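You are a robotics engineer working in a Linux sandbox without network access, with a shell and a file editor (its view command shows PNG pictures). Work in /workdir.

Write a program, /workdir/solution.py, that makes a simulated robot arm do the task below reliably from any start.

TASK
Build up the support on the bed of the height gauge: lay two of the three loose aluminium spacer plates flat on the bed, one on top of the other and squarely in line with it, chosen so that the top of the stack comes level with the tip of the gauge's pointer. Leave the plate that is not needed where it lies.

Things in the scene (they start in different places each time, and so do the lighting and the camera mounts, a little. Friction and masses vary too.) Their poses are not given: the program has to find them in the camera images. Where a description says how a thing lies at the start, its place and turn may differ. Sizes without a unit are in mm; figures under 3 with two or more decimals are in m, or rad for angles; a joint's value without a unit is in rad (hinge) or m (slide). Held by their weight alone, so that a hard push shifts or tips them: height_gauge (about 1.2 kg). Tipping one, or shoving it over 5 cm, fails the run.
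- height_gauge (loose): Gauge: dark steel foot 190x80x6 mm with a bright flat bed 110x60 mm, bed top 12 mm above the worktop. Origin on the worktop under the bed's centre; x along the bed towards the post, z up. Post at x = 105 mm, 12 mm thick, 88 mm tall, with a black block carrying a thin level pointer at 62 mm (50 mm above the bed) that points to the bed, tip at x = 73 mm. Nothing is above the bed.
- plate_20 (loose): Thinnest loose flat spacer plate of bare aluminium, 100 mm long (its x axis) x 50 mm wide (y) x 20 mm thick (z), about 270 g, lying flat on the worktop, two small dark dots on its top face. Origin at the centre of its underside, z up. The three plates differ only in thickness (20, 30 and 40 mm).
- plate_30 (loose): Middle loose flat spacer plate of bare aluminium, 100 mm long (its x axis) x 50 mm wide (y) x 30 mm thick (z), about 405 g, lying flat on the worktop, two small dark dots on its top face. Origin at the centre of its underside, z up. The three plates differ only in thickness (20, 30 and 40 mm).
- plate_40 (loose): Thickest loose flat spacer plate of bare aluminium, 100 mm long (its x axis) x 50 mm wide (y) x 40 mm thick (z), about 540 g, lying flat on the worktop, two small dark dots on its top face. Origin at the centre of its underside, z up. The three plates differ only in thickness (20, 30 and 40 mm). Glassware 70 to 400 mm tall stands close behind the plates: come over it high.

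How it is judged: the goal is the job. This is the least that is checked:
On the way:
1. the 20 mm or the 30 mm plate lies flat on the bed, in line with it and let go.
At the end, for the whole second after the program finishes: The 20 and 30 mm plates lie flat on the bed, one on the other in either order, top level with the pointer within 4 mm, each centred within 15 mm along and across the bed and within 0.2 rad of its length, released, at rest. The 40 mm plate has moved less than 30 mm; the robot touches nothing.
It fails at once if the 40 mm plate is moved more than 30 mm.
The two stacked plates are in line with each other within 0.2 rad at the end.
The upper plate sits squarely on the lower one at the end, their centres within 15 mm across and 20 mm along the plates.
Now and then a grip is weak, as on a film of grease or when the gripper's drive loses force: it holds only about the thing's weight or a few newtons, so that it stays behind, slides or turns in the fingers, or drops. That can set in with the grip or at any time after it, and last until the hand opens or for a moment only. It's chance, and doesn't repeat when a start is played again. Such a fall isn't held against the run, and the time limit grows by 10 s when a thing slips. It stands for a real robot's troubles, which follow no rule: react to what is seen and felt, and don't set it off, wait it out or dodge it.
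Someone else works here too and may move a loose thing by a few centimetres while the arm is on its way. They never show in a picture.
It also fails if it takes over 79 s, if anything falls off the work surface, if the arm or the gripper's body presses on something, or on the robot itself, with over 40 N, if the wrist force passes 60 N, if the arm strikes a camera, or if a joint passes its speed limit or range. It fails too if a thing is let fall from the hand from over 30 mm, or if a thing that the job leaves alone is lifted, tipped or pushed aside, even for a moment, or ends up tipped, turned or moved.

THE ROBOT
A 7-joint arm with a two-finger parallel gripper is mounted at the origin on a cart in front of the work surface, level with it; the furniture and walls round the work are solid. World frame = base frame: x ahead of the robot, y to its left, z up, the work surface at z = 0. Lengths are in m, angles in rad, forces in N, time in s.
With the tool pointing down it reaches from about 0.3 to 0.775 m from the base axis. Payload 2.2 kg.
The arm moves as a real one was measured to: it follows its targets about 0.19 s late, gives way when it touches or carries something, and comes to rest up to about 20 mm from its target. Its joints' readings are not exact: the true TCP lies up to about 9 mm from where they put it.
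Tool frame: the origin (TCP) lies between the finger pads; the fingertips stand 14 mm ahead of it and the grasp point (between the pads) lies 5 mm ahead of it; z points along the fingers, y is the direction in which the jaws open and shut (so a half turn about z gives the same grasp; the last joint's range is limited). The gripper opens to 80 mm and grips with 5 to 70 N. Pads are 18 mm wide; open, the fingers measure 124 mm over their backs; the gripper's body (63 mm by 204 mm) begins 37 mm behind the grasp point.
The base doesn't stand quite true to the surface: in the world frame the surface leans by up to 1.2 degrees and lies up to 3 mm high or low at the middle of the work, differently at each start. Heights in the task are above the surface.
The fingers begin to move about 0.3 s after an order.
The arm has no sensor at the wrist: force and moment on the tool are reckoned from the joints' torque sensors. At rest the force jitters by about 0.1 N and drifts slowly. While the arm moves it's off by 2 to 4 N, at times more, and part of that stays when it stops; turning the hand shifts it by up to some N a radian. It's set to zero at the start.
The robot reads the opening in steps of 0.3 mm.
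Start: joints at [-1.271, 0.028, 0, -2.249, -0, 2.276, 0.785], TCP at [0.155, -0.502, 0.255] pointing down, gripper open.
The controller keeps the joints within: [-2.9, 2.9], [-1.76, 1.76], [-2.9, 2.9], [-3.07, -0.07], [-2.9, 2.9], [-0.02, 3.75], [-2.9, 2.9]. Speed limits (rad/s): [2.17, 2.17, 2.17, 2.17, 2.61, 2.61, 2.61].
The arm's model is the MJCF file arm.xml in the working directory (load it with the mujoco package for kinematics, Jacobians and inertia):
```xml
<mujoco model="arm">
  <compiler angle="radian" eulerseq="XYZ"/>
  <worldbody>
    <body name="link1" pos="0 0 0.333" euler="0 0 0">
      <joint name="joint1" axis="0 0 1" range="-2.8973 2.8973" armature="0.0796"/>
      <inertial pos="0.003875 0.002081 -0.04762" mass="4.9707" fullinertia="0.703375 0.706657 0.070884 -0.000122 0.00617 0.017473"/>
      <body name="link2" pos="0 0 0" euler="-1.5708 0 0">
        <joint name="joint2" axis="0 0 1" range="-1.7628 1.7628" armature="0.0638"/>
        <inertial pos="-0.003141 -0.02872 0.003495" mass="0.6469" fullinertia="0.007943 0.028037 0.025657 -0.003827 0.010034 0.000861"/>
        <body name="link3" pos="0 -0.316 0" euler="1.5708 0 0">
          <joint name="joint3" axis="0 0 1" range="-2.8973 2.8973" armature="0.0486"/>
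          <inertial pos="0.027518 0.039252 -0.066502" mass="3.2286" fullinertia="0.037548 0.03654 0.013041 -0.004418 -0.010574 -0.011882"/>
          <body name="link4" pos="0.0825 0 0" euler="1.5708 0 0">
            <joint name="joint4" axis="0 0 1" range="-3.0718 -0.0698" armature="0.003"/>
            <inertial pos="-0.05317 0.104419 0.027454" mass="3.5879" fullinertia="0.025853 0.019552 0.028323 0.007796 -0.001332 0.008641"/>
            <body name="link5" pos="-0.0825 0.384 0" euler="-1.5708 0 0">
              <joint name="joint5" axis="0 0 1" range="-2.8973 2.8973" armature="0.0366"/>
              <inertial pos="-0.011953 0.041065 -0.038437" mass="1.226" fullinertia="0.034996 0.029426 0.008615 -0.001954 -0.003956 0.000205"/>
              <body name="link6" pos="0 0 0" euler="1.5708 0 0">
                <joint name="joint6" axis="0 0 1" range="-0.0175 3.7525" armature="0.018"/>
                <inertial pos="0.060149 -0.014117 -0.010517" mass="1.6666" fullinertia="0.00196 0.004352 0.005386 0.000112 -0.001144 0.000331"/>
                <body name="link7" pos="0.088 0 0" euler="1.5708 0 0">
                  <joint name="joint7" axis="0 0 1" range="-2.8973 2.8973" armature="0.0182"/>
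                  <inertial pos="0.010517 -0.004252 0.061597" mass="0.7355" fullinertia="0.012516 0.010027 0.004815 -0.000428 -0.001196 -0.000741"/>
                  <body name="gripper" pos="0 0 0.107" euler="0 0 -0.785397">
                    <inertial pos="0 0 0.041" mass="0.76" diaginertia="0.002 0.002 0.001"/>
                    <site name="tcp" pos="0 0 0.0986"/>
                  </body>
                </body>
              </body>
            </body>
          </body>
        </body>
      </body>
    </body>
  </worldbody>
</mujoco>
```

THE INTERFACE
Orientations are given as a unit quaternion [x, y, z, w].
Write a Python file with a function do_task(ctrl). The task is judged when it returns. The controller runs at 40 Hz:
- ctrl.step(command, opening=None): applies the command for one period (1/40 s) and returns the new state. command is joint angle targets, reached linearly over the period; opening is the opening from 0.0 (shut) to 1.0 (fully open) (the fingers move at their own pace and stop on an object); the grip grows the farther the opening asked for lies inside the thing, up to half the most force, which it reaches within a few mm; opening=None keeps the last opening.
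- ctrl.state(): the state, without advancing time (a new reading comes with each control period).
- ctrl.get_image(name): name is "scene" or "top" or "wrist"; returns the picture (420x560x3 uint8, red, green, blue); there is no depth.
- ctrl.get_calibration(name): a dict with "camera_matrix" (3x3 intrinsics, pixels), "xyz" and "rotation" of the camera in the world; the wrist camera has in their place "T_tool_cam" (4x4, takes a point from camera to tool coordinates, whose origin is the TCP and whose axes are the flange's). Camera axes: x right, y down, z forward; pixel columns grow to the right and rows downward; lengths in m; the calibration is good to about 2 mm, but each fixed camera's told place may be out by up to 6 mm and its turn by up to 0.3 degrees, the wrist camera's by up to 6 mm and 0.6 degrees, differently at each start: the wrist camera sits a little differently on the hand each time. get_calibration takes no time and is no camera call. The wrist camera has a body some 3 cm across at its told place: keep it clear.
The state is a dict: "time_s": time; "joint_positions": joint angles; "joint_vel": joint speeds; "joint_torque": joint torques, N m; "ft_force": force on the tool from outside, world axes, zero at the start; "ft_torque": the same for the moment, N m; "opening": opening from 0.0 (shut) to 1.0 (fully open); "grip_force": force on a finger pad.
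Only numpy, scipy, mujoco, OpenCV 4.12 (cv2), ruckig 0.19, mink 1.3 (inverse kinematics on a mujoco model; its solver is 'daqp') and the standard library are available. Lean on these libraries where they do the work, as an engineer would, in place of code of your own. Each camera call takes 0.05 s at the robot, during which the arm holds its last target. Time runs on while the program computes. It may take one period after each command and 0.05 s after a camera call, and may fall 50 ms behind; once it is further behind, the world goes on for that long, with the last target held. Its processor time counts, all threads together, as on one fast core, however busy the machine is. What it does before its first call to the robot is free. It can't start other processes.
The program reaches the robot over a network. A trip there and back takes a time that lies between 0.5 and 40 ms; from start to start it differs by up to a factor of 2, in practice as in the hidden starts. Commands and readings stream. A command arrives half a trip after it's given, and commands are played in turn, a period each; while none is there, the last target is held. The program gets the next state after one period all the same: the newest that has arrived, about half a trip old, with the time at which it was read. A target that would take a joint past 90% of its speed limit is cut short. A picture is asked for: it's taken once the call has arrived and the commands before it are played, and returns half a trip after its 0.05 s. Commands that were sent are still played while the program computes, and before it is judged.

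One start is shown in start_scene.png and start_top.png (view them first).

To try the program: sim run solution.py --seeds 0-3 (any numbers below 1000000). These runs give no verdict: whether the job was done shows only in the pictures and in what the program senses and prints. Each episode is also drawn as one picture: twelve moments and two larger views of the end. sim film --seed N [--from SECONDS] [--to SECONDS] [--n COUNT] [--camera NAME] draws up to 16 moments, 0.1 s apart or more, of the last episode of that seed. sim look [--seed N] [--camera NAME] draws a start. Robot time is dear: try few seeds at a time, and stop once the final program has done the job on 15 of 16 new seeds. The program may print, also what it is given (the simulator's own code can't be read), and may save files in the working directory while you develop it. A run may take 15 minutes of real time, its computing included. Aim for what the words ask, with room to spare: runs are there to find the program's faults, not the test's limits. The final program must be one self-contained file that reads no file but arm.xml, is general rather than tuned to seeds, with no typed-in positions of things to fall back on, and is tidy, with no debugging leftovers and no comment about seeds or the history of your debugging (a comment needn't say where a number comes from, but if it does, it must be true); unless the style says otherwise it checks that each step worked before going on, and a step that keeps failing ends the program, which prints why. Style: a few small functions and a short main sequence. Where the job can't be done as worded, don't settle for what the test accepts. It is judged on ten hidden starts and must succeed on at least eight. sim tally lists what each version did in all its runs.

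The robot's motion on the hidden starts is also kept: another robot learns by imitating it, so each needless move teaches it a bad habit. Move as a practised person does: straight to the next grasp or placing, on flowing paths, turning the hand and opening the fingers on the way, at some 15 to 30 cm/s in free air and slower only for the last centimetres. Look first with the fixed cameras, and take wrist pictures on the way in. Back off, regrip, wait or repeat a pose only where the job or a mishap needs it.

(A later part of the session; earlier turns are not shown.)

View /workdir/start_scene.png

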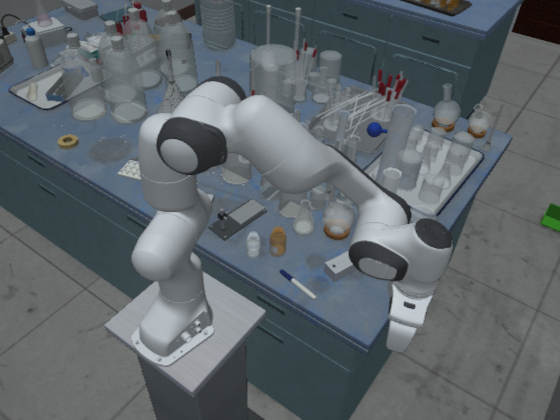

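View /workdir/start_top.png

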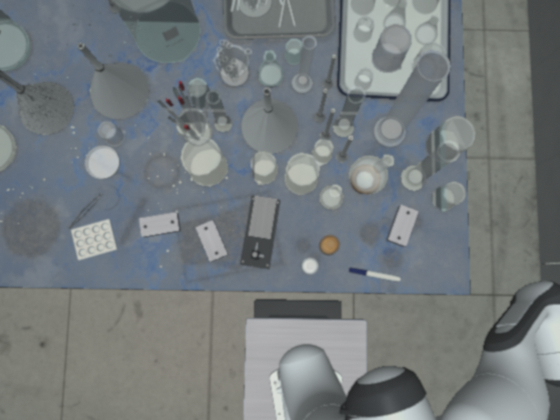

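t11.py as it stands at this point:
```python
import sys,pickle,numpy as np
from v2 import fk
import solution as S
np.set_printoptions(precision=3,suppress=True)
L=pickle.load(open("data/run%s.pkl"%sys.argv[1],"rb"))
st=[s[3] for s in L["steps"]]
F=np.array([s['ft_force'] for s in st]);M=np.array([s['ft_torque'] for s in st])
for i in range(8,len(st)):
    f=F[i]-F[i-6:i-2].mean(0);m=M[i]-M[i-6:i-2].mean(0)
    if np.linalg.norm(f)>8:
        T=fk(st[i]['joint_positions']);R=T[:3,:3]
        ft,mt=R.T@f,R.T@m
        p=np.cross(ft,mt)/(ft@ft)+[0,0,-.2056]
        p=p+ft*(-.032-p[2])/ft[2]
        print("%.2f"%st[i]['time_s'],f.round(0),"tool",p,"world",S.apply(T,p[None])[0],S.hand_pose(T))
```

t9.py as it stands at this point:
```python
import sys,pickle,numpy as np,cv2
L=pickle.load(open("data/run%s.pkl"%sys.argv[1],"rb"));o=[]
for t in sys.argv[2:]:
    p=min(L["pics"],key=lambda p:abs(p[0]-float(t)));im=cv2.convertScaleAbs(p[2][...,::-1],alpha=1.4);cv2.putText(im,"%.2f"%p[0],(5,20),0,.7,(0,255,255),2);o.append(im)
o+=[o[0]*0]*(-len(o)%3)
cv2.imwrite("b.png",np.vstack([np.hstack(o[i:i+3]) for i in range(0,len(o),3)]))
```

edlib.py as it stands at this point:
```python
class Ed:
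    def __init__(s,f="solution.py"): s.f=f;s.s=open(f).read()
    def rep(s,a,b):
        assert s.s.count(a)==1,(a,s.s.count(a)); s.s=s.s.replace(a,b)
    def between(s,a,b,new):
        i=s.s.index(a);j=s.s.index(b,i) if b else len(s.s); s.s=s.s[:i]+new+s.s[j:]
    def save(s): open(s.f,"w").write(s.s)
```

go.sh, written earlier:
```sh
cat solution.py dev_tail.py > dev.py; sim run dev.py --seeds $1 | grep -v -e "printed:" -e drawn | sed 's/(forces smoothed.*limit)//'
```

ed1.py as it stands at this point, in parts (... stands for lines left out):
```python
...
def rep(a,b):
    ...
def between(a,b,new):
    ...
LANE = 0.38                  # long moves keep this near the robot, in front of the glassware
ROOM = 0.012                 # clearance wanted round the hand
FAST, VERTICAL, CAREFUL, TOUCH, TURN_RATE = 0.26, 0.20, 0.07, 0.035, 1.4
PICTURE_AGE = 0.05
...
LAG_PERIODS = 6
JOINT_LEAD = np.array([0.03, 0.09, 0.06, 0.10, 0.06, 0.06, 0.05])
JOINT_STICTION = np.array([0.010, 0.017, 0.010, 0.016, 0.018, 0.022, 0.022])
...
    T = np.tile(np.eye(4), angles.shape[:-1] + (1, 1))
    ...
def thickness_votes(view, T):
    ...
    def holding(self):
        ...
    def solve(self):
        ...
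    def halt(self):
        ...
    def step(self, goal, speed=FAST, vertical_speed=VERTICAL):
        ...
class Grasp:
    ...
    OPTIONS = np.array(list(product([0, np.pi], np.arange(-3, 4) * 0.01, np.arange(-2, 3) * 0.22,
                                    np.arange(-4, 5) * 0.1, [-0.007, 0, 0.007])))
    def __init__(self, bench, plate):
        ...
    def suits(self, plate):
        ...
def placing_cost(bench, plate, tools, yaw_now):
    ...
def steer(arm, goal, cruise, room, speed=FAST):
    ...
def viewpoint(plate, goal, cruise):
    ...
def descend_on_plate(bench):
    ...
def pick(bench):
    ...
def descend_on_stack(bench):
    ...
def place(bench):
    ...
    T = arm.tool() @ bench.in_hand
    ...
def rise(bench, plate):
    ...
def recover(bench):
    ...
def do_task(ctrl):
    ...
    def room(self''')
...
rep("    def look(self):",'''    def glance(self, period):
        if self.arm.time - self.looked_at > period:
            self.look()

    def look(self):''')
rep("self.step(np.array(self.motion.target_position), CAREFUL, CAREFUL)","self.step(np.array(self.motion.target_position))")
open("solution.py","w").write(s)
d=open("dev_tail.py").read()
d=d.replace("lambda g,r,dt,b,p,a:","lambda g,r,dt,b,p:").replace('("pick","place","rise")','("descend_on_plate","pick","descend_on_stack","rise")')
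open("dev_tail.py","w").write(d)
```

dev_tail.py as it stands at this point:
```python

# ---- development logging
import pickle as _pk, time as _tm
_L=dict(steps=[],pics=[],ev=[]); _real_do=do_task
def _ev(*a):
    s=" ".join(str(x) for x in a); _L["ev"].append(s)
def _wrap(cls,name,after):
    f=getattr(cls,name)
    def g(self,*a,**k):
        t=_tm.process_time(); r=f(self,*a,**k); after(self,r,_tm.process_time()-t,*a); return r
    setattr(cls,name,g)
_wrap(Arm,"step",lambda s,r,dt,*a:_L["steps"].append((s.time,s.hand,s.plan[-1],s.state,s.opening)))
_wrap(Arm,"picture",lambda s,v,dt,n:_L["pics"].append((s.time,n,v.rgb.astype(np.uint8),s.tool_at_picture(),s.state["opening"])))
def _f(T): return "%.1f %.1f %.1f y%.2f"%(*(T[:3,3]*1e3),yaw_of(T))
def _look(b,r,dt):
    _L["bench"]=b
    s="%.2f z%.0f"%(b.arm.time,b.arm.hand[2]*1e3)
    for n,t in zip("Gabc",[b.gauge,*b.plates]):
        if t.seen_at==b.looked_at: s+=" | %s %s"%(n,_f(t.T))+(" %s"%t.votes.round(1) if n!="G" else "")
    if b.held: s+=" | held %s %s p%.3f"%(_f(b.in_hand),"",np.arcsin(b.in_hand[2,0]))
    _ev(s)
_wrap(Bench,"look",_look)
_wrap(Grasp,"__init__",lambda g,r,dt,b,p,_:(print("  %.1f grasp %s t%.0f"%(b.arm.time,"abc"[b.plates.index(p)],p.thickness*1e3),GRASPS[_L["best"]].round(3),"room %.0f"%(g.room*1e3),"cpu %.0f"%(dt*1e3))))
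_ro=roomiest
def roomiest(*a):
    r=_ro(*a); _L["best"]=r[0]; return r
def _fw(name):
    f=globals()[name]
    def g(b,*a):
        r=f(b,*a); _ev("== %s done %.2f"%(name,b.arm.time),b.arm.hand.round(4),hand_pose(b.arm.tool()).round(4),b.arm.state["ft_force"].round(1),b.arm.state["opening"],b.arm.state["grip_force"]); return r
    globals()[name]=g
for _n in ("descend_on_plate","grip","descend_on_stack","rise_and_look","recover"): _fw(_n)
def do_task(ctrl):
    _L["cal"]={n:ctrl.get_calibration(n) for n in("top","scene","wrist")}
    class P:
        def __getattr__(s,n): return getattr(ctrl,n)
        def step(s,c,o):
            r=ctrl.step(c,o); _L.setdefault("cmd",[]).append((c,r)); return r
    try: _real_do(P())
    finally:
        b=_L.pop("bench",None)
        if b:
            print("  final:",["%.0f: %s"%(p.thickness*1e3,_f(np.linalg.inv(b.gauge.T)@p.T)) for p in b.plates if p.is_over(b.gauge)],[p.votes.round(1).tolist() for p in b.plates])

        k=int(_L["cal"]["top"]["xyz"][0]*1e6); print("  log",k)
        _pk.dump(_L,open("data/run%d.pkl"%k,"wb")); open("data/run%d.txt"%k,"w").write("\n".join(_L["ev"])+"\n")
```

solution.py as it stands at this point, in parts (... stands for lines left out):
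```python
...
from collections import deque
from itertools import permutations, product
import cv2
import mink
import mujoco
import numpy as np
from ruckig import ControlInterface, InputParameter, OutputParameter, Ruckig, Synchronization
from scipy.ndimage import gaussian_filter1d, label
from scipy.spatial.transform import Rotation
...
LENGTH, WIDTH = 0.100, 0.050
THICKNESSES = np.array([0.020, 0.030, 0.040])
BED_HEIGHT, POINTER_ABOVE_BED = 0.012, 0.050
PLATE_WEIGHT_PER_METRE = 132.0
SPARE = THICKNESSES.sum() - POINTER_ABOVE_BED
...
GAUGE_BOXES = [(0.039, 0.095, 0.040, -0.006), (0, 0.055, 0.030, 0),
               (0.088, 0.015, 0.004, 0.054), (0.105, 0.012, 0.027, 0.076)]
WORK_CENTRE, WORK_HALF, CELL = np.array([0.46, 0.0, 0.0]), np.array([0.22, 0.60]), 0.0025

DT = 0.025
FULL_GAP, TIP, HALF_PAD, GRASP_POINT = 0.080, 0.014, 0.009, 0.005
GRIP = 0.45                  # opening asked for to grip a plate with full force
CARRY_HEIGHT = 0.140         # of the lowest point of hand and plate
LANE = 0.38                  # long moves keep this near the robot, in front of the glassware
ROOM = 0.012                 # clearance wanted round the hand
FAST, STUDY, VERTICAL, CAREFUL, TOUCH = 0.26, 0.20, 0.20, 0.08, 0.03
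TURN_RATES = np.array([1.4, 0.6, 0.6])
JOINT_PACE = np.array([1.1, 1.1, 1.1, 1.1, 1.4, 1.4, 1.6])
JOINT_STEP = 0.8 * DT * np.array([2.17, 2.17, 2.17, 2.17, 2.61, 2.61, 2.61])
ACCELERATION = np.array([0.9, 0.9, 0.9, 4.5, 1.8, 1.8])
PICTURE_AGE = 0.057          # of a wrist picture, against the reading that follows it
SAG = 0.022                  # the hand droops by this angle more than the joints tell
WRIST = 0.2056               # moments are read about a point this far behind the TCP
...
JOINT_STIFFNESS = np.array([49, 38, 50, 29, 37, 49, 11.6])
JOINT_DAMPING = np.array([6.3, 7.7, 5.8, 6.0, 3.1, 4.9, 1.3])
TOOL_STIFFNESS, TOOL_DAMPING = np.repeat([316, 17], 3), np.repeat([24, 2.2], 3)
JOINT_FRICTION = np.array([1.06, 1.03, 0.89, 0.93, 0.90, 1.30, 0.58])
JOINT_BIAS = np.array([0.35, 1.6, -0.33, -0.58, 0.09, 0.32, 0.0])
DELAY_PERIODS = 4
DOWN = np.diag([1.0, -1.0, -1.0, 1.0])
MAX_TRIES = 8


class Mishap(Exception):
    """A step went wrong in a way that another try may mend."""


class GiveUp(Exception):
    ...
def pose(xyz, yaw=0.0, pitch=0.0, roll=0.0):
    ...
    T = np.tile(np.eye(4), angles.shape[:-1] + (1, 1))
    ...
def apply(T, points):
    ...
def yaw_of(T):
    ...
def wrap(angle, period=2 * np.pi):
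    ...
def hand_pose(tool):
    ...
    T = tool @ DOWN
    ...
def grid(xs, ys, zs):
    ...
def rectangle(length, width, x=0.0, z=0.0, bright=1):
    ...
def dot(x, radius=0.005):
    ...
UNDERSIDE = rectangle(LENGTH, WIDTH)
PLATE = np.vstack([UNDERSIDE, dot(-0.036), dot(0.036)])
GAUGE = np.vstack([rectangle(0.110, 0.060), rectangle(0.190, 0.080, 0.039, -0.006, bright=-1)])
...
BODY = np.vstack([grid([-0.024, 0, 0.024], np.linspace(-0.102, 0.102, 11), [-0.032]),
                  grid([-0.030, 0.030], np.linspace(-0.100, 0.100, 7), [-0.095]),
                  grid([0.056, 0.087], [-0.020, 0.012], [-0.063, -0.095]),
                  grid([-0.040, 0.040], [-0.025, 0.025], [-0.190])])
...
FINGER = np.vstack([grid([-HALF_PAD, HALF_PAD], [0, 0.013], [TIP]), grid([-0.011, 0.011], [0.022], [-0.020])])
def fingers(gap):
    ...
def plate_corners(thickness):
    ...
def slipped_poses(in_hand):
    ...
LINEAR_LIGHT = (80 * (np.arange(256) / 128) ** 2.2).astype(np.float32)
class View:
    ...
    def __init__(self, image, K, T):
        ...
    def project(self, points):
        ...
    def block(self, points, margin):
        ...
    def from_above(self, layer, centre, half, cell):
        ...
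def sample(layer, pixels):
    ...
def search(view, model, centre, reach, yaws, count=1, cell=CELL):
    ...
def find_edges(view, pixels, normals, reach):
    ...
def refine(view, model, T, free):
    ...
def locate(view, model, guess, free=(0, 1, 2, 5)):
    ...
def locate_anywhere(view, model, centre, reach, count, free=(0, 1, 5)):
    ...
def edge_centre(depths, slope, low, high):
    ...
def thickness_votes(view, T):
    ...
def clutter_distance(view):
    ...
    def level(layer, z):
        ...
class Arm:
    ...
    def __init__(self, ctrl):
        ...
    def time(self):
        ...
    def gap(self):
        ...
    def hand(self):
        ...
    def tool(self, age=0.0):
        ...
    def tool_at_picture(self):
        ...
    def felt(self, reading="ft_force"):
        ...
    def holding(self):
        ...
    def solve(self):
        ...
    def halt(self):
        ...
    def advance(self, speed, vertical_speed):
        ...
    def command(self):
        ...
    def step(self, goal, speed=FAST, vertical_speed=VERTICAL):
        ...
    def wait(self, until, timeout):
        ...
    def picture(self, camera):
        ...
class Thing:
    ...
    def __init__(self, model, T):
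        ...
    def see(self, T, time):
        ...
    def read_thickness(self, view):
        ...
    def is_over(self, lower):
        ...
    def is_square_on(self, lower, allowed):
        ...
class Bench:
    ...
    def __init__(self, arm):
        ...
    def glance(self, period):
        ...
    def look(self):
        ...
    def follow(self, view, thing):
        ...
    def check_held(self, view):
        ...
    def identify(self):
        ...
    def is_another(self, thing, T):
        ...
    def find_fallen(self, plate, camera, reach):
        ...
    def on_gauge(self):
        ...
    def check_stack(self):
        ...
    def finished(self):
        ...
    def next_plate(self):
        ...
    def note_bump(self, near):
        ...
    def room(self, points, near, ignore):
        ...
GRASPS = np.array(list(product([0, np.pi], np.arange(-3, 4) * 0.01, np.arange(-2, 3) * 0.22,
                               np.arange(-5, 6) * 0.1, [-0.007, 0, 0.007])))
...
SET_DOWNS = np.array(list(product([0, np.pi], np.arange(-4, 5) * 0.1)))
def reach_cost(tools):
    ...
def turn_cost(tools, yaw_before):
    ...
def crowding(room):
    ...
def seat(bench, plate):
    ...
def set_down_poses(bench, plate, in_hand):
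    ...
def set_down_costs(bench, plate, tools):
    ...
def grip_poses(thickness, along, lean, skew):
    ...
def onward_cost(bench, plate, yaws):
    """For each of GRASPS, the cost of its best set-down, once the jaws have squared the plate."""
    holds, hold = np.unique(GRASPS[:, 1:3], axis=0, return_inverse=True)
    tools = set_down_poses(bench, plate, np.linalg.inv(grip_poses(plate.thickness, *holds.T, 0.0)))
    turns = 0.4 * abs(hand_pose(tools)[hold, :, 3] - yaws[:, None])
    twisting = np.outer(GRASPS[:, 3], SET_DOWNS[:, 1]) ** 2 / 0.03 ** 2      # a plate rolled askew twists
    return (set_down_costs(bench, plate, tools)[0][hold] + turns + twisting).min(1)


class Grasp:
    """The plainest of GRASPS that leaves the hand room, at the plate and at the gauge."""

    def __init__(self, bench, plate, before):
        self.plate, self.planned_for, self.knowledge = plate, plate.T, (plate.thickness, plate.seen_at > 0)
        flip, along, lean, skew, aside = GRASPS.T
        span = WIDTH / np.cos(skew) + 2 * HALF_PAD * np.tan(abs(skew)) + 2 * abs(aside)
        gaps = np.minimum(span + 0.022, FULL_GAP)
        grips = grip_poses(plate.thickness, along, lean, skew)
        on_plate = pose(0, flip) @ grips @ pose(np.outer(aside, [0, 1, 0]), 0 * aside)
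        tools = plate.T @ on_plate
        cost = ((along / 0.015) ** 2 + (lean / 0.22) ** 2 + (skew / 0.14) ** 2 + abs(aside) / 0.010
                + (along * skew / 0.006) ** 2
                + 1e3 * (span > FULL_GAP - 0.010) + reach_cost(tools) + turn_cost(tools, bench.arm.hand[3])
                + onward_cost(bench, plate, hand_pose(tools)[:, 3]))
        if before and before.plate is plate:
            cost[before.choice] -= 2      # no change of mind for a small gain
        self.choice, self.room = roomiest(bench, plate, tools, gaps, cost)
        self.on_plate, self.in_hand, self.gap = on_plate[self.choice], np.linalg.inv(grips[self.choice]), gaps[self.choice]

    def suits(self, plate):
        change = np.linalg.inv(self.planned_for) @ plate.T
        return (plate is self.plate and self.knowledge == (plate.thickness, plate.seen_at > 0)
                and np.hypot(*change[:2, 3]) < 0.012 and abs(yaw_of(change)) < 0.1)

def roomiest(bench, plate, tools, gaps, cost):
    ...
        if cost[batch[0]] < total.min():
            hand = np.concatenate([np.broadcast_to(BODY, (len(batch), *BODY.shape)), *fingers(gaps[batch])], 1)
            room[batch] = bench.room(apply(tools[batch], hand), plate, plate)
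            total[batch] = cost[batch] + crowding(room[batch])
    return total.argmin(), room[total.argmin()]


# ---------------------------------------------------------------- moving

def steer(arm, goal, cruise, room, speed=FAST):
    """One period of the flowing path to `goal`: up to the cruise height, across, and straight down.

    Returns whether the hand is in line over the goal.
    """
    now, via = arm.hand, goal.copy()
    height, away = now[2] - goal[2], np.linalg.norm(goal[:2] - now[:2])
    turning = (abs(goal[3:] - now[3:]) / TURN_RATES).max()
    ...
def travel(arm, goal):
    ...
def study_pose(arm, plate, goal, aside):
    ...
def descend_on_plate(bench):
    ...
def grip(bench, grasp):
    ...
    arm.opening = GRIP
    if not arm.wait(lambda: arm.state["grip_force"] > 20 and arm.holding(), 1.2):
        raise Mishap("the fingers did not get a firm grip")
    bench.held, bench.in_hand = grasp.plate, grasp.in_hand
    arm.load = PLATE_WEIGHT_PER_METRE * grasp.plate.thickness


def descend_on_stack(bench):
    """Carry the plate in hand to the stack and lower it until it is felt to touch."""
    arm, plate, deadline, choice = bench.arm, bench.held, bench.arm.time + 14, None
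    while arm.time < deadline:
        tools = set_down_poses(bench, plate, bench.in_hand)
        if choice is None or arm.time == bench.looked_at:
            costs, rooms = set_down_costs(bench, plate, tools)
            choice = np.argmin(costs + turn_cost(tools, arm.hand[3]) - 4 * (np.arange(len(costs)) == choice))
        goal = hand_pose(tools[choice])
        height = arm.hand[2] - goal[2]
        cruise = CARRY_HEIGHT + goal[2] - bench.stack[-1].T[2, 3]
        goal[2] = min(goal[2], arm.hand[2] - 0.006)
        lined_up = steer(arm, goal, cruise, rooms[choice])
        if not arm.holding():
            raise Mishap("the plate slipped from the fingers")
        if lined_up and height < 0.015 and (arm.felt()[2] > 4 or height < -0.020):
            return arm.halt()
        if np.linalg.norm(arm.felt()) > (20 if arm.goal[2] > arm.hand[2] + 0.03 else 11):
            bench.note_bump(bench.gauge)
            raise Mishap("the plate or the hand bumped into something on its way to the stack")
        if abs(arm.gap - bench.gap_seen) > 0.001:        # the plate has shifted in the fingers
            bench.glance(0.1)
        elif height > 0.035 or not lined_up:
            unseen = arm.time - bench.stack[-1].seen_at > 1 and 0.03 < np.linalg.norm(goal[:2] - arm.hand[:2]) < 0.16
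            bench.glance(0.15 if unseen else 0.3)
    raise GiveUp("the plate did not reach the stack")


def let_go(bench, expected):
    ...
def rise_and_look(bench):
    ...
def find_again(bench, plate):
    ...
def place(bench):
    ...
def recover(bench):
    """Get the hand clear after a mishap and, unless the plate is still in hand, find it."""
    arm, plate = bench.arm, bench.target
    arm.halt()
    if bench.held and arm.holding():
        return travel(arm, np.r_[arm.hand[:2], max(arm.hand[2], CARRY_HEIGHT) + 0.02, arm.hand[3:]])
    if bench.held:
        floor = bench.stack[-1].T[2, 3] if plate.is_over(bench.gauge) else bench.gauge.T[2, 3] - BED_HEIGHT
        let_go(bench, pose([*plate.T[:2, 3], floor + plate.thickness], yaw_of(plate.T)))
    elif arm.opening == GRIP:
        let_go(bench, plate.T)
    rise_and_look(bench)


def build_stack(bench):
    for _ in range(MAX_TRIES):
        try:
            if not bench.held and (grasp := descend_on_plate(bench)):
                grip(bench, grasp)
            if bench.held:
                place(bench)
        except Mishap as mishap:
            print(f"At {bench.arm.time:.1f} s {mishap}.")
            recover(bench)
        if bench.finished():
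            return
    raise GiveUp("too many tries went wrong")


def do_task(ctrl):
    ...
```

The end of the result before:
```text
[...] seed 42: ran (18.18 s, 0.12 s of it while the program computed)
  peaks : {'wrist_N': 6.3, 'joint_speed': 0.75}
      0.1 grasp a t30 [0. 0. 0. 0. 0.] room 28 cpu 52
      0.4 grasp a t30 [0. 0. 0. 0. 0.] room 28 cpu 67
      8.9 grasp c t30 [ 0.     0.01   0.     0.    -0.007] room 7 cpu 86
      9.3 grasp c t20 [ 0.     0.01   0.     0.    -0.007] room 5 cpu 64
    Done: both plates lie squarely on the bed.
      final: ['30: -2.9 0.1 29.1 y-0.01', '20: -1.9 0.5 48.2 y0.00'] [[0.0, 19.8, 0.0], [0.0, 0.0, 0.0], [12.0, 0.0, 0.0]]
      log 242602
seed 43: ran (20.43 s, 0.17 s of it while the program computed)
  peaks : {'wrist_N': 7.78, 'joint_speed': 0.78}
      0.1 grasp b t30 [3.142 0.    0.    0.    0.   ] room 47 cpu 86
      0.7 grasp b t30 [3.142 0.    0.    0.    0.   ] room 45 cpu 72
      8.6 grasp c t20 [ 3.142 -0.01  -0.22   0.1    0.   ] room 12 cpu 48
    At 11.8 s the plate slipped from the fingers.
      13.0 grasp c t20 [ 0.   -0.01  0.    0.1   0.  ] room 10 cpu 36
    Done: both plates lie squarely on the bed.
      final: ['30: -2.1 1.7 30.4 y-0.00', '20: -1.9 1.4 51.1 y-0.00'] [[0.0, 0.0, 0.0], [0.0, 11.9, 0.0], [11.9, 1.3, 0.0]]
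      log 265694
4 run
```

```bash
cd /workdir && head -30 data/run243603.txt | cut -c1-200; python t11.py 243603 | head -20; python t9.py 243603 0 2.6 3.3 4.0 4.5 5.6;  python - <<'E'
import pickle,cv2,numpy as np
L=pickle.load(open("data/run243603.pkl","rb"));a=cv2.resize(L["pics"][0][2][100:310,100:480,::-1],None,fx=1680/380,fy=1680/380,interpolation=cv2.INTER_CUBIC)
cv2.imwrite("b.png",np.vstack([a,cv2.imread("b.png")]))
E
```

View /workdir/b.png

```text
0.41 z251
0.76 z251
1.02 z239 | b 380.4 -198.4 46.9 y0.50 [0.  0.  3.8]
1.22 z221 | b 378.2 -202.0 48.3 y0.50 [0.  0.  7.6]
1.57 z211 | b 377.8 -204.8 49.2 y0.48 [ 0.   0.  15.2]
1.93 z211 | b 377.5 -204.8 49.5 y0.49 [ 0.   0.  15.2]
2.27 z211 | b 376.8 -203.7 50.7 y0.49 [ 0.   0.  15.2]
2.63 z206 | b 378.4 -198.0 53.0 y0.51 [ 0.   1.5 18.8] | c 450.4 73.4 21.8 y1.27 [0. 0. 0.]
3.01 z172 | c 451.0 72.5 22.9 y1.26 [0. 0. 0.]
3.38 z156 | c 449.6 76.3 23.8 y1.27 [0. 0. 0.]
3.77 z154 | b 378.5 -184.8 54.9 y0.50 [ 0.   1.5 22.5] | c 448.0 78.6 24.6 y1.28 [0. 0. 0.]
4.14 z138 | b 380.9 -170.3 60.6 y0.50 [ 0.   1.5 26.7] | c 448.6 80.8 26.0 y1.28 [3.9 0.  0. ]
4.53 z112 | c 448.5 81.4 26.4 y1.28 [7.7 0.  0. ]
4.90 z82 | c 448.6 81.7 26.7 y1.28 [11.4  0.   0. ]
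5.60 z139 | c 449.0 81.2 26.3 y1.28 [15.2  0.   0. ]
== rise_and_look done 5.60 [ 0.4515  0.0933  0.1394  1.2585  0.4406 -0.0111] [ 0.4531  0.094   0.138   1.2547  0.4427 -0.0137] [ 0.9 -2.8  0.9] 0.9005962732919254 0.0
== recover done 5.60 [ 0.4515  0.0933  0.1394  1.2585  0.4406 -0.0111] [ 0.4531  0.094   0.138   1.2547  0.4427 -0.0137] [ 0.9 -2.8  0.9] 0.9005962732919254 0.0
5.96 z153 | b 381.9 -173.6 60.9 y0.50 [ 0.   1.5 29.4] | c 449.1 80.1 27.1 y1.28 [19.  0.  0.]
6.33 z140 | c 448.8 79.2 28.1 y1.28 [19.  0.  0.]
6.72 z110 | c 448.8 79.8 28.4 y1.28 [22.9  0.   0. ]
7.57 z149 | c 448.9 79.2 27.9 y1.28 [22.9  0.   0. ]
== rise_and_look done 7.57 [ 0.451   0.0909  0.1488  1.1783  0.2176 -0.02  ] [ 0.452   0.0903  0.149   1.1762  0.2193 -0.0188] [ 1.3 -1.8 -0.2] 0.9262360248447203 0.0
== recover done 7.57 [ 0.451   0.0909  0.1488  1.1783  0.2176 -0.02  ] [ 0.452   0.0903  0.149   1.1762  0.2193 -0.0188] [ 1.3 -1.8 -0.2] 0.9262360248447203 0.0
7.94 z154 | c 448.0 78.5 28.6 y1.27 [22.9  0.   0. ]
8.32 z138 | c 447.9 77.2 29.4 y1.27 [22.9  0.   0. ]
8.68 z110 | c 447.9 77.7 29.9 y1.27 [22.9  0.   0. ]
9.51 z148 | c 447.6 77.2 29.8 y1.27 [22.9  0.   0. ]
== rise_and_look done 9.51 [ 0.4593  0.0849  0.1479  1.372  -0.0038 -0.0097] [ 0.4602  0.0844  0.1477  1.3706 -0.0025 -0.0072] [ 1.9 -2.4 -0.1] 0.9999503105590062 0.0
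== recover done 9.51 [ 0.4593  0.0849  0.1479  1.372  -0.0038 -0.0097] [ 0.4602  0.0844  0.1477  1.3706 -0.0025 -0.0072] [ 1.9 -2.4 -0.1] 0.9999503105590062 0.0
9.88 z132 | c 448.0 77.1 30.0 y1.27 [22.9  0.   0. ]
5.03 [-17.  -4.  54.] tool [ 0.005  0.115 -0.032] world [0.566 0.076 0.102] [ 0.451  0.093  0.074  1.259  0.441 -0.011]
5.05 [-3. -0. 10.] tool [ 0.008  0.084 -0.032] world [0.539 0.088 0.101] [ 0.453  0.093  0.074  1.257  0.441 -0.017]
5.08 [-2. -0.  8.] tool [ 0.019  0.096 -0.032] world [0.554 0.094 0.097] [ 0.454  0.093  0.074  1.258  0.44  -0.019]
5.12 [  4.   2. -14.] tool [-0.001  0.097 -0.032] world [0.551 0.077 0.105] [ 0.455  0.093  0.074  1.258  0.439 -0.023]
5.15 [  6.   2. -19.] tool [ 0.005  0.097 -0.032] world [0.552 0.082 0.103] [ 0.455  0.093  0.074  1.258  0.439 -0.023]
5.17 [  6.   2. -22.] tool [ 0.007  0.095 -0.032] world [0.551 0.084 0.102] [ 0.455  0.093  0.074  1.258  0.439 -0.023]
5.20 [  1.   1. -10.] tool [ 0.014  0.06  -0.032] world [0.52  0.1   0.099] [ 0.456  0.093  0.075  1.258  0.438 -0.024]
5.22 [ 2.  1. -8.] tool [ 0.015  0.044 -0.032] world [0.506 0.107 0.099] [ 0.456  0.094  0.075  1.256  0.438 -0.024]
6.99 [-24.   4.  50.] tool [-0.01   0.111 -0.032] world [0.552 0.047 0.125] [ 0.451  0.091  0.09   1.178  0.218 -0.02 ]
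7.04 [-2.  2.  7.] tool [-0.019  0.094 -0.032] world [0.536 0.046 0.127] [ 0.454  0.092  0.089  1.177  0.213 -0.029]
7.09 [ 4.  1. -9.] tool [ 0.001  0.09  -0.032] world [0.541 0.066 0.122] [ 0.455  0.093  0.088  1.176  0.211 -0.035]
7.12 [  6.  -1. -16.] tool [-0.009  0.104 -0.032] world [0.551 0.052 0.125] [ 0.456  0.093  0.088  1.176  0.21  -0.035]
7.14 [  6.  -2. -19.] tool [-0.013  0.098 -0.032] world [0.543 0.05  0.126] [ 0.456  0.093  0.088  1.176  0.21  -0.036]
7.17 [ 1. -2. -9.] tool [-0.016  0.072 -0.032] world [0.519 0.057 0.126] [ 0.456  0.093  0.089  1.175  0.21  -0.036]
8.93 [-1.  2.  9.] tool [-0.02   0.106 -0.032] world [0.557 0.044 0.125] [ 0.458  0.084  0.093  1.372 -0.001 -0.004]
9.10 [ 2. -1. -9.] tool [-0.013  0.088 -0.032] world [0.547 0.057 0.125] [ 0.464  0.086  0.091  1.373 -0.01  -0.024]
9.12 [ 1. -1. -9.] tool [-0.014  0.068 -0.032] world [0.528 0.059 0.125] [ 0.465  0.086  0.092  1.373 -0.01  -0.024]
9.15 [ 1. -1. -9.] tool [-0.018  0.056 -0.032] world [0.515 0.058 0.125] [ 0.464  0.086  0.092  1.373 -0.009 -0.023]
10.46 [-3.  1.  8.] tool [-0.015  0.081 -0.032] world [0.536 0.056 0.125] [ 0.46   0.087  0.092  1.375 -0.005 -0.012]
10.58 [ 2.  0. -8.] tool [-0.008  0.08  -0.032] world [0.541 0.066 0.124] [ 0.464  0.089  0.09   1.379 -0.01  -0.024]
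```

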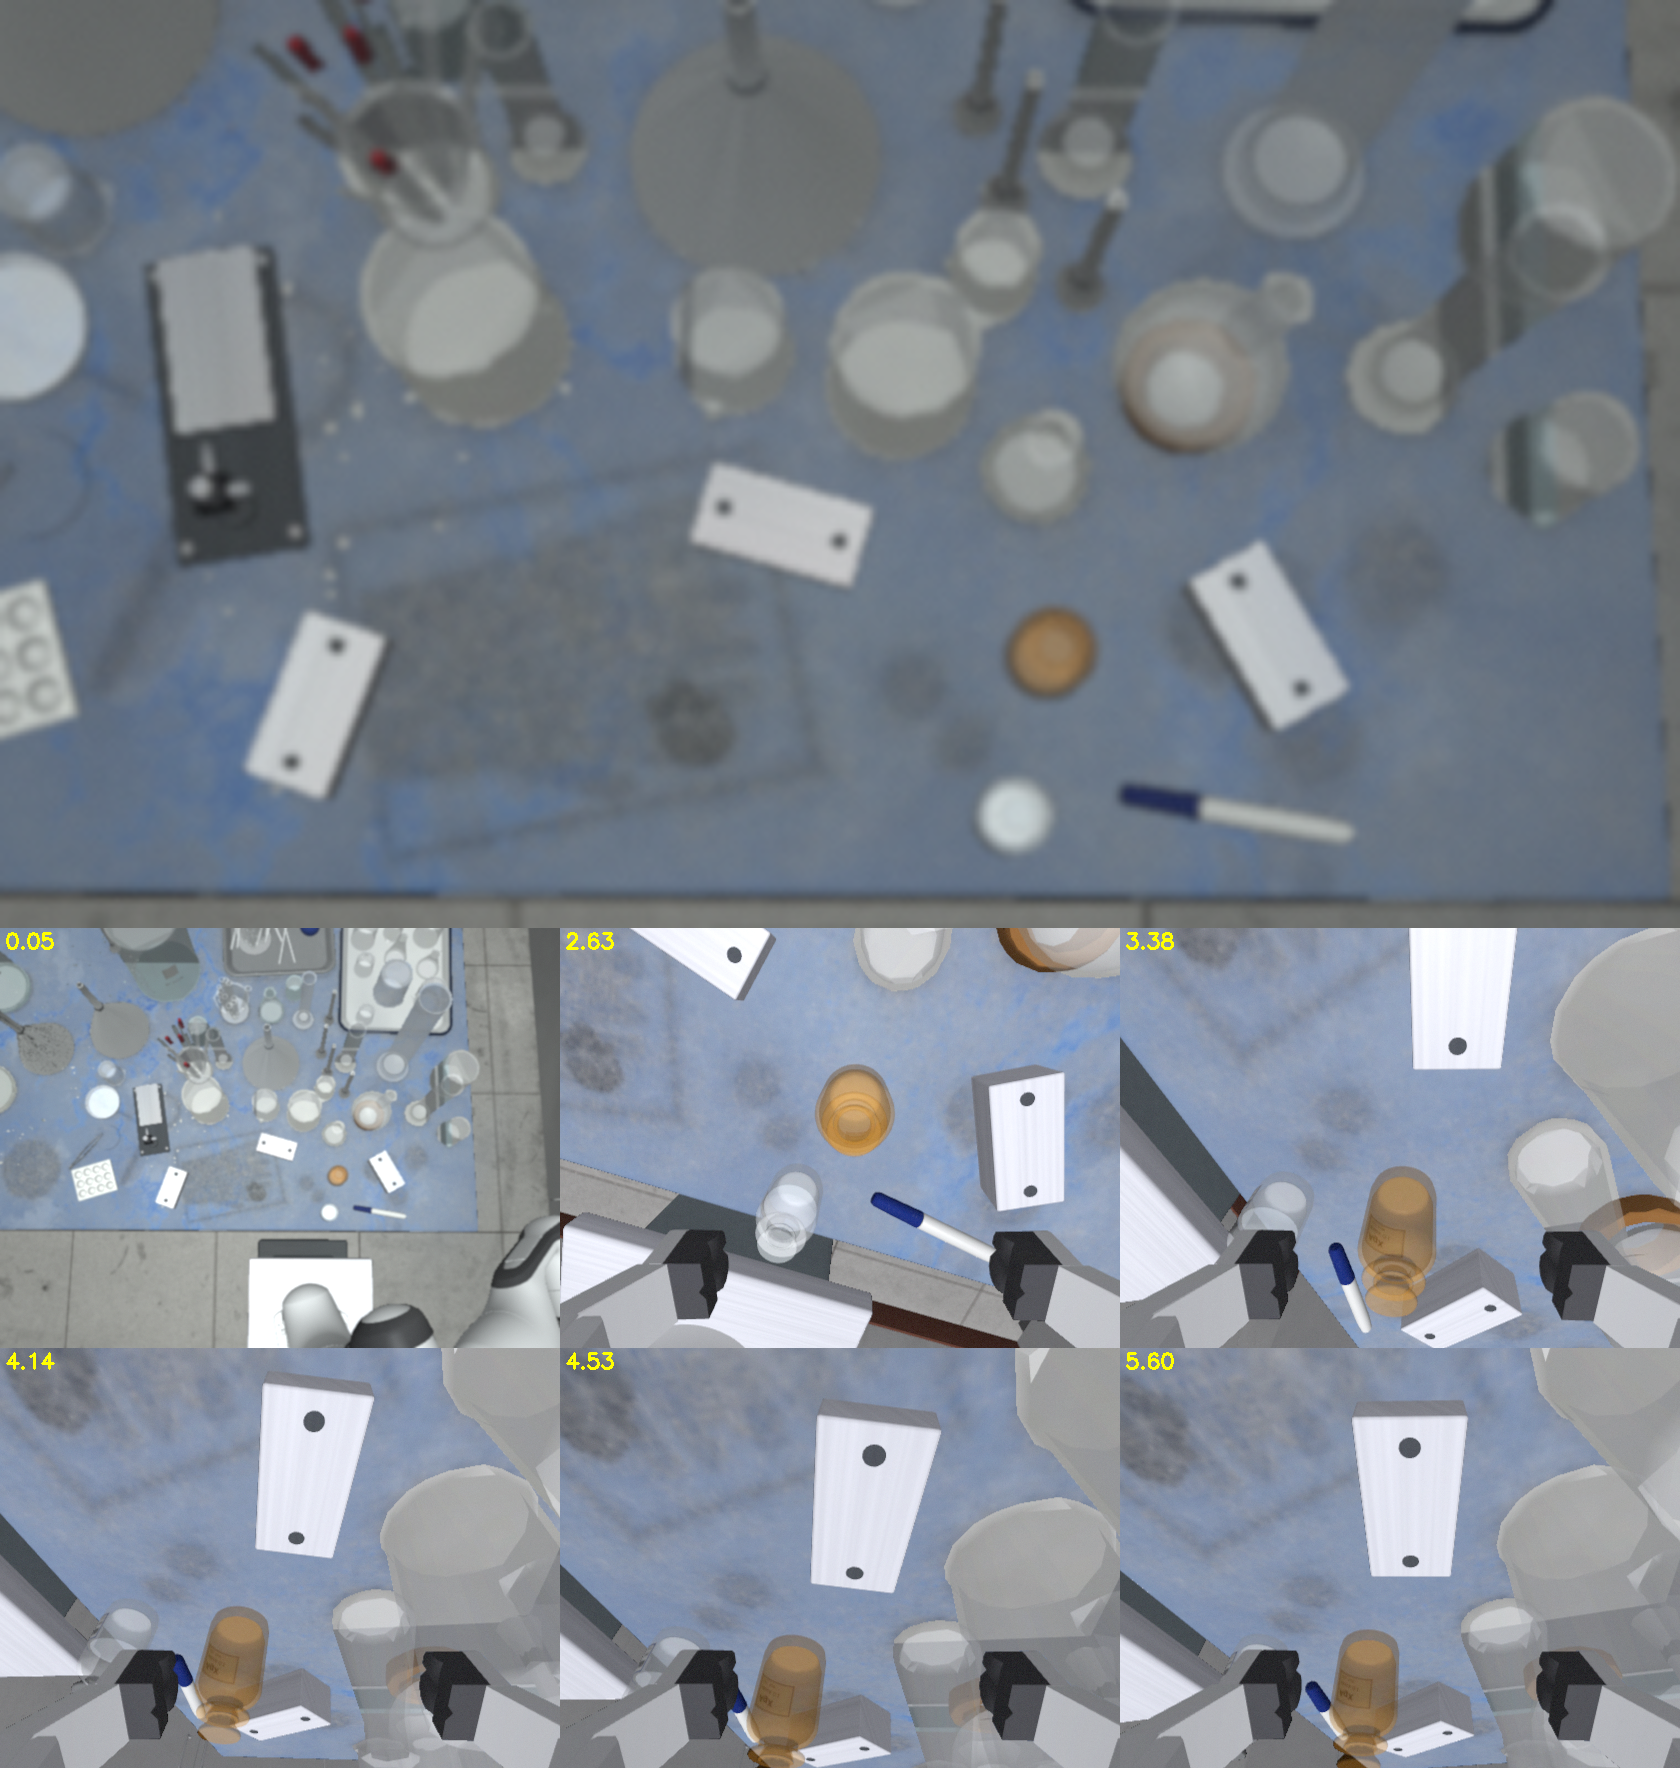

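```bash
cd /workdir && python - <<'E'
from edlib import Ed
e=Ed()
e.rep('''    """The plainest of GRASPS that leaves the hand room, at the plate and at the gauge."""
''','''    """The plainest of GRASPS that leaves the hand room, at the plate and at the gauge.

    If none does, it is a press on top of the plate, by which to drag it through `shift` first.
    """
''')
e.rep('''gaps[self.choice]

''','''gaps[self.choice]
        self.shift = None
        if self.room < 0 and not plate.is_over(bench.gauge):
            self.on_plate, self.room = press_pose(bench, plate)
            self.shift, self.gap = way_out(bench, plate, plate.T @ self.on_plate), 0.016

''')
e.rep('''

# ---------------------------------------------------------------- moving
''','''

def press_pose(bench, plate):
    """The roomiest tool pose, in the plate's frame, with the fingertips just over its centre; and its room."""
    presses = pose([0, 0, TIP + 0.004], np.arange(24) * np.pi / 12) @ DOWN
    tools = plate.T @ presses
    room = bench.room(apply(tools, BODY), plate, plate)
    best = np.argmin(crowding(room) + reach_cost(tools) + turn_cost(tools, bench.arm.hand[3]))
    return presses[best], room[best]


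def way_out(bench, plate, tool):
    """The shortest clear slide, not away from the robot, after which a plain grasp has room."""
    angles, lengths = np.array(list(product(np.linspace(0.5, 1.5, 13) * np.pi, [0.03, 0.045, 0.06, 0.08]))).T
    shifts = pose(np.c_[lengths * np.cos(angles), lengths * np.sin(angles), 0 * angles], 0 * angles)
    moving = np.vstack([apply(plate.T, UNDERSIDE[:, :3] - [0, 0, plate.thickness]), apply(tool, BODY)])
    grasps = shifts @ plate.T @ DOWN
    cost = lengths / 0.02 + crowding(bench.room(apply(grasps, BODY), plate, plate) - 0.005) + reach_cost(shifts @ tool)
    for share in (0.3, 0.6, 1.0):
        cost += crowding(bench.room(moving + share * shifts[:, None, :3, 3], plate, plate))
    return shifts[cost.argmin(), :3, 3]


# ---------------------------------------------------------------- moving
''')
e.rep('''def descend_on_stack(bench):''','''def drag(bench, shift):
    """Press the fingertips on the plate under them and slide it into the clear."""
    arm, plate, floor = bench.arm, bench.target, bench.arm.hand - [0, 0, 0.025, 0, 0, 0]
    while arm.felt()[2] < 4:
        if arm.hand[2] < floor[2] + 0.002:
            raise Mishap("the fingertips did not meet the plate")
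        arm.step(floor, vertical_speed=TOUCH)
    arm.halt()
    arm.load, goal = -PRESS, arm.hand + np.r_[shift, 0, 0, 0]
    while abs(goal - arm.hand).max() > 0.002:
        arm.step(goal, DRAG)
        if np.linalg.norm(arm.felt()[:2]) > 25:
            raise Mishap("the plate stuck while it was being slid")
    arm.load = 0.0
    plate.see(pose(shift) @ plate.T, plate.seen_at)
    rise_and_look(bench)


def descend_on_stack(bench):''')
e.rep('''            if not bench.held and (grasp := descend_on_plate(bench)):
                grip(bench, grasp)
''','''            grasp = None if bench.held else descend_on_plate(bench)
            if grasp and grasp.shift is not None:
                drag(bench, grasp.shift)
            elif grasp:
                grip(bench, grasp)
''')
e.rep("CAREFUL, TOUCH = 0.26, 0.20, 0.20, 0.08, 0.03","CAREFUL, DRAG, TOUCH = 0.26, 0.20, 0.20, 0.08, 0.10, 0.03")
e.rep("CARRY_HEIGHT = ","PRESS = 15.0                 # force on a plate that is being slid\nCARRY_HEIGHT = ")
e.rep("    elif arm.opening == GRIP:\n        let_go(bench, plate.T)\n","    elif arm.opening == GRIP:\n        let_go(bench, plate.T)\n    arm.load = 0.0\n")
e.rep("MAX_TRIES = 8","MAX_TRIES = 10")
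e.save()
d=Ed("dev_tail.py");d.rep('"cpu %.0f"%(dt*1e3)','"cpu %.0f"%(dt*1e3),"" if g.shift is None else g.shift.round(3)');d.rep('"grip",','"grip","drag",');d.save()
E
bash go.sh 41,9,30; python pl.py 243603
```

View /workdir/a.png

```text
seed 41: ran (24.21 s, 0.13 s of it while the program computed)
  peaks : {'wrist_N': 17.97, 'joint_speed': 0.77}; upsets: ['plate_20 was moved 15 mm at 2.8 s']
      0.1 grasp b t30 [0.    0.    0.    0.    0.007] room 13 cpu 40 
      0.9 grasp b t30 [0.    0.    0.    0.    0.007] room 10 cpu 76 
      1.1 grasp c t25 [ 0.     0.02   0.    -0.1   -0.007] room 16 cpu 96 [-0.057  0.057  0.   ]
      3.7 grasp c t25 [0.   0.01 0.44 0.1  0.  ] room -7 cpu 44 [-0.077  0.021  0.   ]
      8.1 grasp c t25 [0. 0. 0. 0. 0.] room 14 cpu 48 
      16.0 grasp a t30 [3.142 0.    0.    0.    0.   ] room 37 cpu 58 
    Done: both plates lie squarely on the bed.
      final: ['30: 1.8 -3.7 48.6 y0.01', '20: 1.3 -2.4 17.3 y0.00'] [[0.5, 11.4, 1.6], [0.0, 2.4, 15.0], [4.0, 0.0, 0.0]]
      log 243603
seed 9: ran (24.27 s, 0.4 s of it while the program computed)
  peaks : {'wrist_N': 15.99, 'joint_speed': 0.72}; upsets: ['plate_20 was moved 22 mm at 13.9 s']
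      0.1 grasp a t30 [ 0.    -0.02   0.     0.    -0.007] room -5 cpu 100 [-0.077 -0.021  0.   ]
      0.4 grasp a t30 [ 0.    -0.02   0.     0.    -0.007] room -5 cpu 80 [-0.077 -0.021  0.   ]
      0.7 grasp a t30 [ 3.142  0.01   0.    -0.1    0.007] room -5 cpu 79 [-0.08  0.    0.  ]
      1.2 grasp a t30 [ 3.142  0.01   0.    -0.1    0.007] room -5 cpu 92 [-0.077 -0.021  0.   ]
      5.9 grasp a t30 [0. 0. 0. 0. 0.] room 16 cpu 60 
      13.0 grasp b t30 [0. 0. 0. 0. 0.] room 35 cpu 72 
      13.8 grasp b t30 [0. 0. 0. 0. 0.] room 32 cpu 36 
      14.0 grasp b t30 [0. 0. 0. 0. 0.] room 34 cpu 79 
      14.6 grasp b t20 [0. 0. 0. 0. 0.] room 29 cpu 76 
    Done: both plates lie squarely on the bed.
      final: ['30: -1.7 5.0 24.4 y0.02', '20: -1.9 2.6 46.3 y0.01'] [[0.0, 15.1, 1.7], [4.0, 0.0, 0.0], [0.0, 0.0, 11.3]]
      log 259733
seed 30: ran (21.92 s, 0.08 s of it while the program computed)
  peaks : {'wrist_N': 19.53, 'joint_speed': 0.68}
      0.1 grasp a t30 [ 3.142 -0.01  -0.22   0.5    0.   ] room 5 cpu 52 [-0.052 -0.03   0.   ]
      0.4 grasp a t30 [ 3.142 -0.01  -0.22   0.5    0.   ] room 5 cpu 80 [-0.052 -0.03   0.   ]
      1.2 grasp a t30 [ 3.142 -0.01  -0.22   0.5    0.   ] room 5 cpu 52 [-0.052 -0.03   0.   ]
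      1.4 grasp a t30 [ 3.142 -0.02   0.     0.5    0.   ] room 2 cpu 108 [-0.052 -0.03   0.   ]
      5.2 grasp a t30 [3.142 0.    0.    0.    0.   ] room 20 cpu 64 
      12.8 grasp b t20 [0. 0. 0. 0. 0.] room 42 cpu 72 
    Done: both plates lie squarely on the bed.
      final: ['30: -3.8 -1.5 28.5 y-0.02', '20: -2.9 -0.2 49.5 y-0.00'] [[1.6, 7.7, 0.0], [19.9, 0.0, 0.0], [0.0, 3.2, 15.9]]
      log 216387
3 run
```

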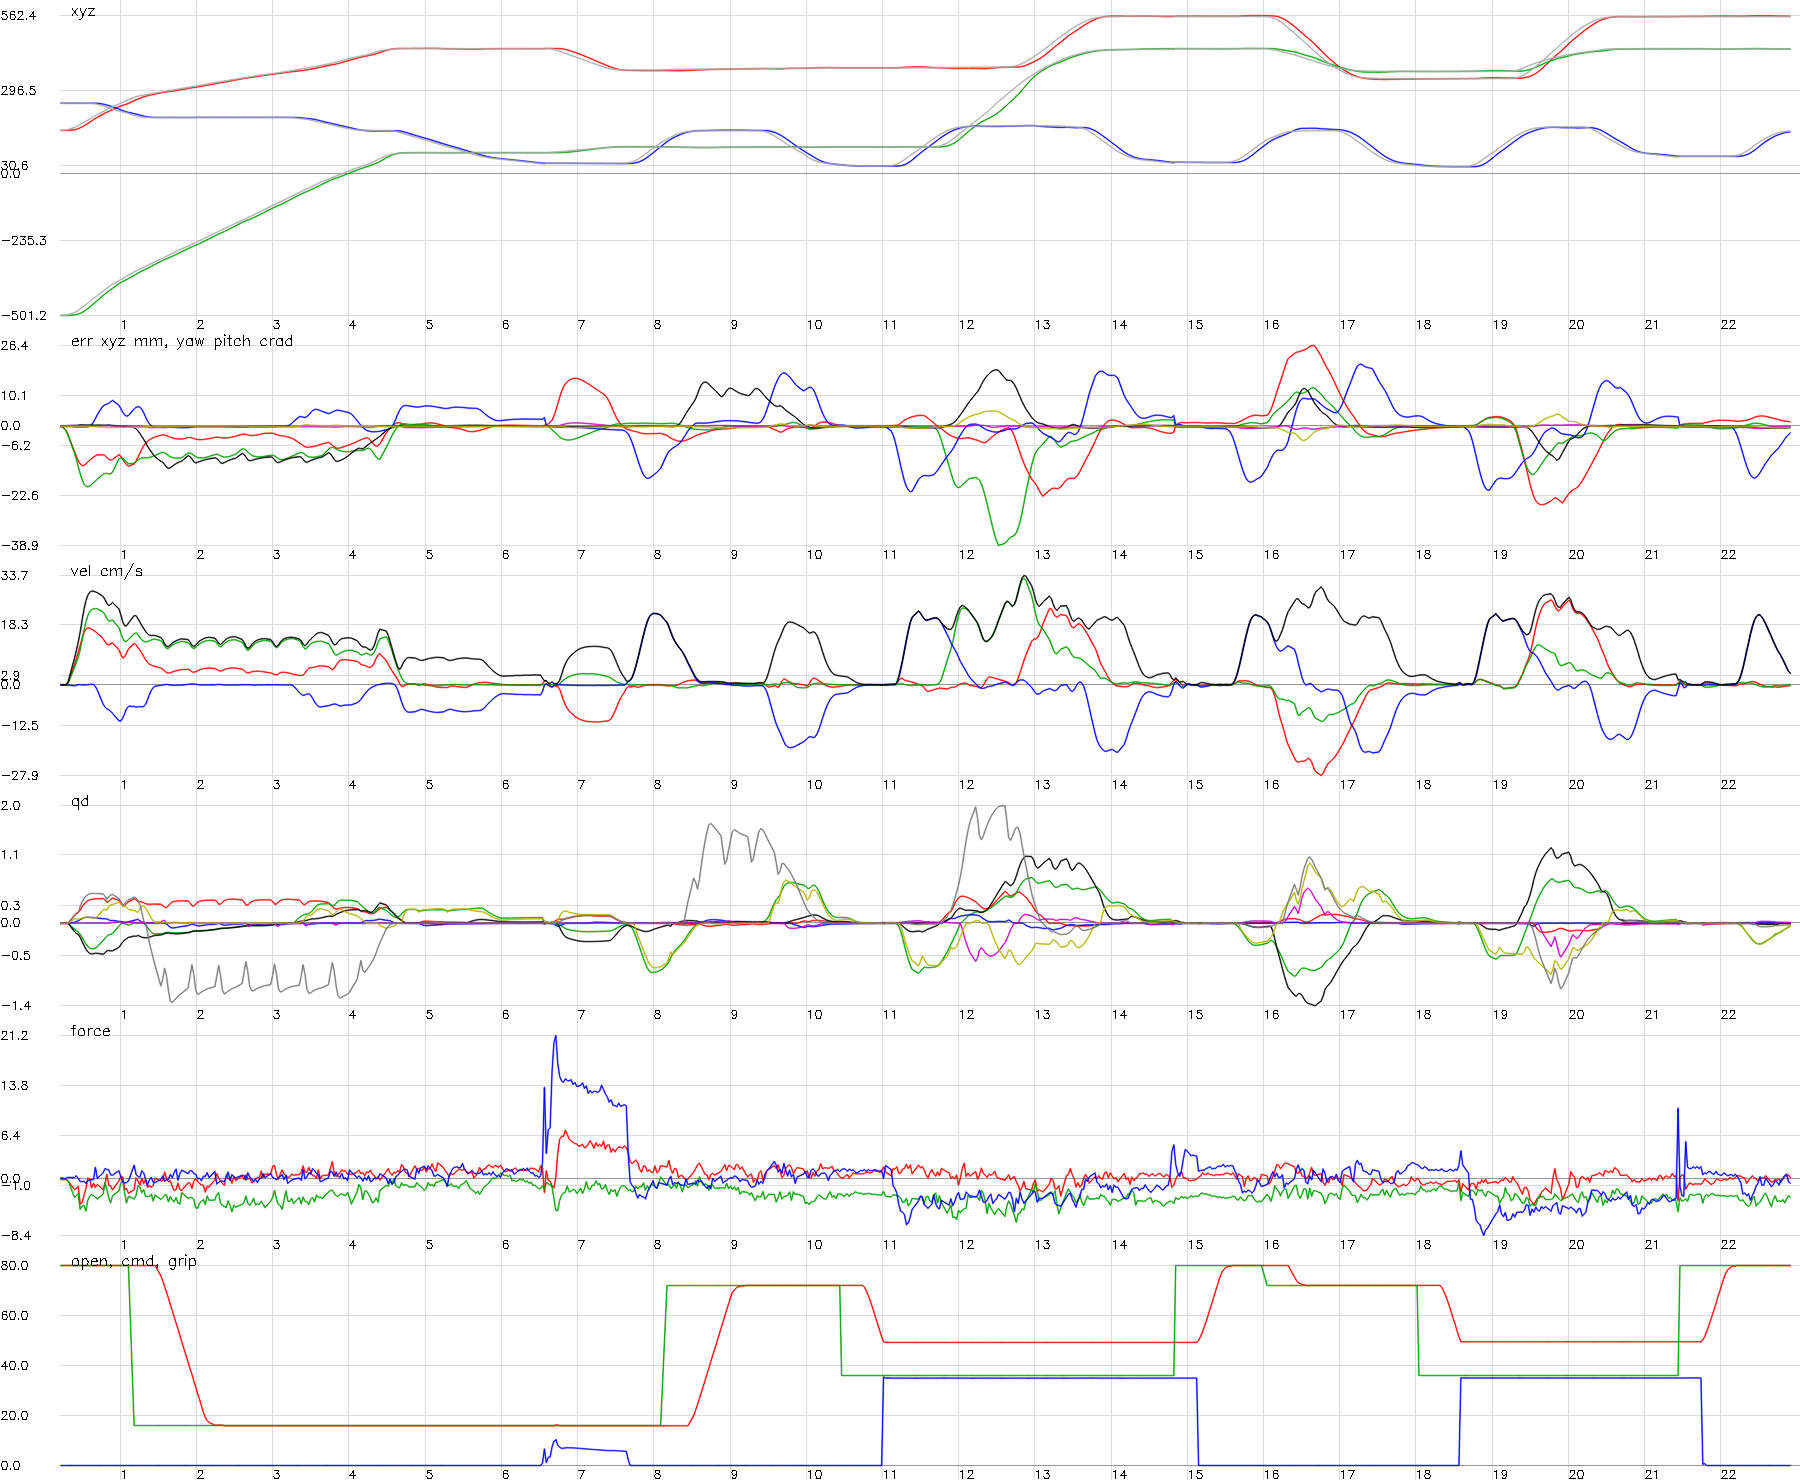

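```bash
cd /workdir && OMP_NUM_THREADS=1 python t12.py >/dev/null; cat > t17.py <<'E'
import glob,pickle,re,numpy as np,os
import solution as S
class C:
    def __init__(s,d): s.d=d
    def state(s): return s.d['state']
    def get_image(s,n): return s.d[n]
    def get_calibration(s,n): return s.d[n+'_cal']
st=pickle.load(open("data/start0.pkl","rb"))["state"]
for f in sorted(glob.glob("data/run*.txt"),key=os.path.getmtime)[-19:]:
    L=pickle.load(open(f[:-3]+"pkl","rb"));b=S.Bench(S.Arm(C(dict(state=st,top=L["pics"][0][2],top_cal=L["cal"]["top"]))))
    pics={"%.2f"%p[0]:p[3] for p in L["pics"]};s=f[8:14]
    for n,t in zip("Gabc",[b.gauge,*b.plates]):
        R=[]
        for line in open(f):
            m=re.match(r"([\d.]+) z",line);k=re.search(r"\| %s ([-\d.]+) ([-\d.]+) ([-\d.]+)"%n,line)
            if m and k and m[1] in pics:
                p=np.array(k.groups(),float)/1e3
                if np.linalg.norm((p-t.mapped)[:2])<.05 and np.linalg.norm((p-pics[m[1]][:3,3])[:2])<.1: R.append((p-t.mapped)[:2]*1e3)
        if R: s+="  %s %s"%(n,R[-1].round())
    print(s)
E
OMP_NUM_THREADS=1 python t17.py
```

```text
273014  G [14. 13.]  a [9. 6.]  b [17. 11.]  c [12. -0.]
252418  G [16.  1.]  a [16. -5.]  b [-15. -14.]  c [ 10. -12.]
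212974  G [ 7. -6.]  a [ 7. 19.]  c [ 4. -6.]
268108  G [6. 3.]  a [ 7. -3.]  c [3. 7.]
252629  G [10. -1.]  a [ 8. -3.]  b [13. -6.]  c [11.  3.]
250840  G [  6. -11.]  a [ 4. -9.]  b [  3. -15.]
268364  G [ 8. -1.]  b [4. 3.]  c [  9. -24.]
277943  G [ 5. 10.]  a [ 1. -3.]  c [3. 9.]
289868  G [5. 4.]  b [8. 6.]  c [29.  5.]
258567  G [8. 1.]  a [ 7. -0.]  b [6. 4.]  c [ 3. -1.]
278369  a [-1. -6.]
236268  G [-2. -1.]  b [  0. -13.]  c [  5. -32.]
239395  G [5. 0.]  a [4. 1.]  b [8. 2.]  c [ 3. -3.]
242602  G [1. 3.]  a [1. 0.]  c [2. 3.]
262909  G [10. 16.]  a [12. 15.]  b [10. 11.]  c [7. 1.]
265694  G [12. -3.]  b [ 6. -9.]  c [ 8. -6.]
243603  G [15.  2.]  a [13.  0.]  b [ 8. -2.]  c [ 11. -16.]
216387  G [17.  9.]  a [ 5. -1.]  b [15.  3.]  c [6. 3.]
259733  G [0. 2.]  a [-0. -8.]  b [-17.  -8.]
```

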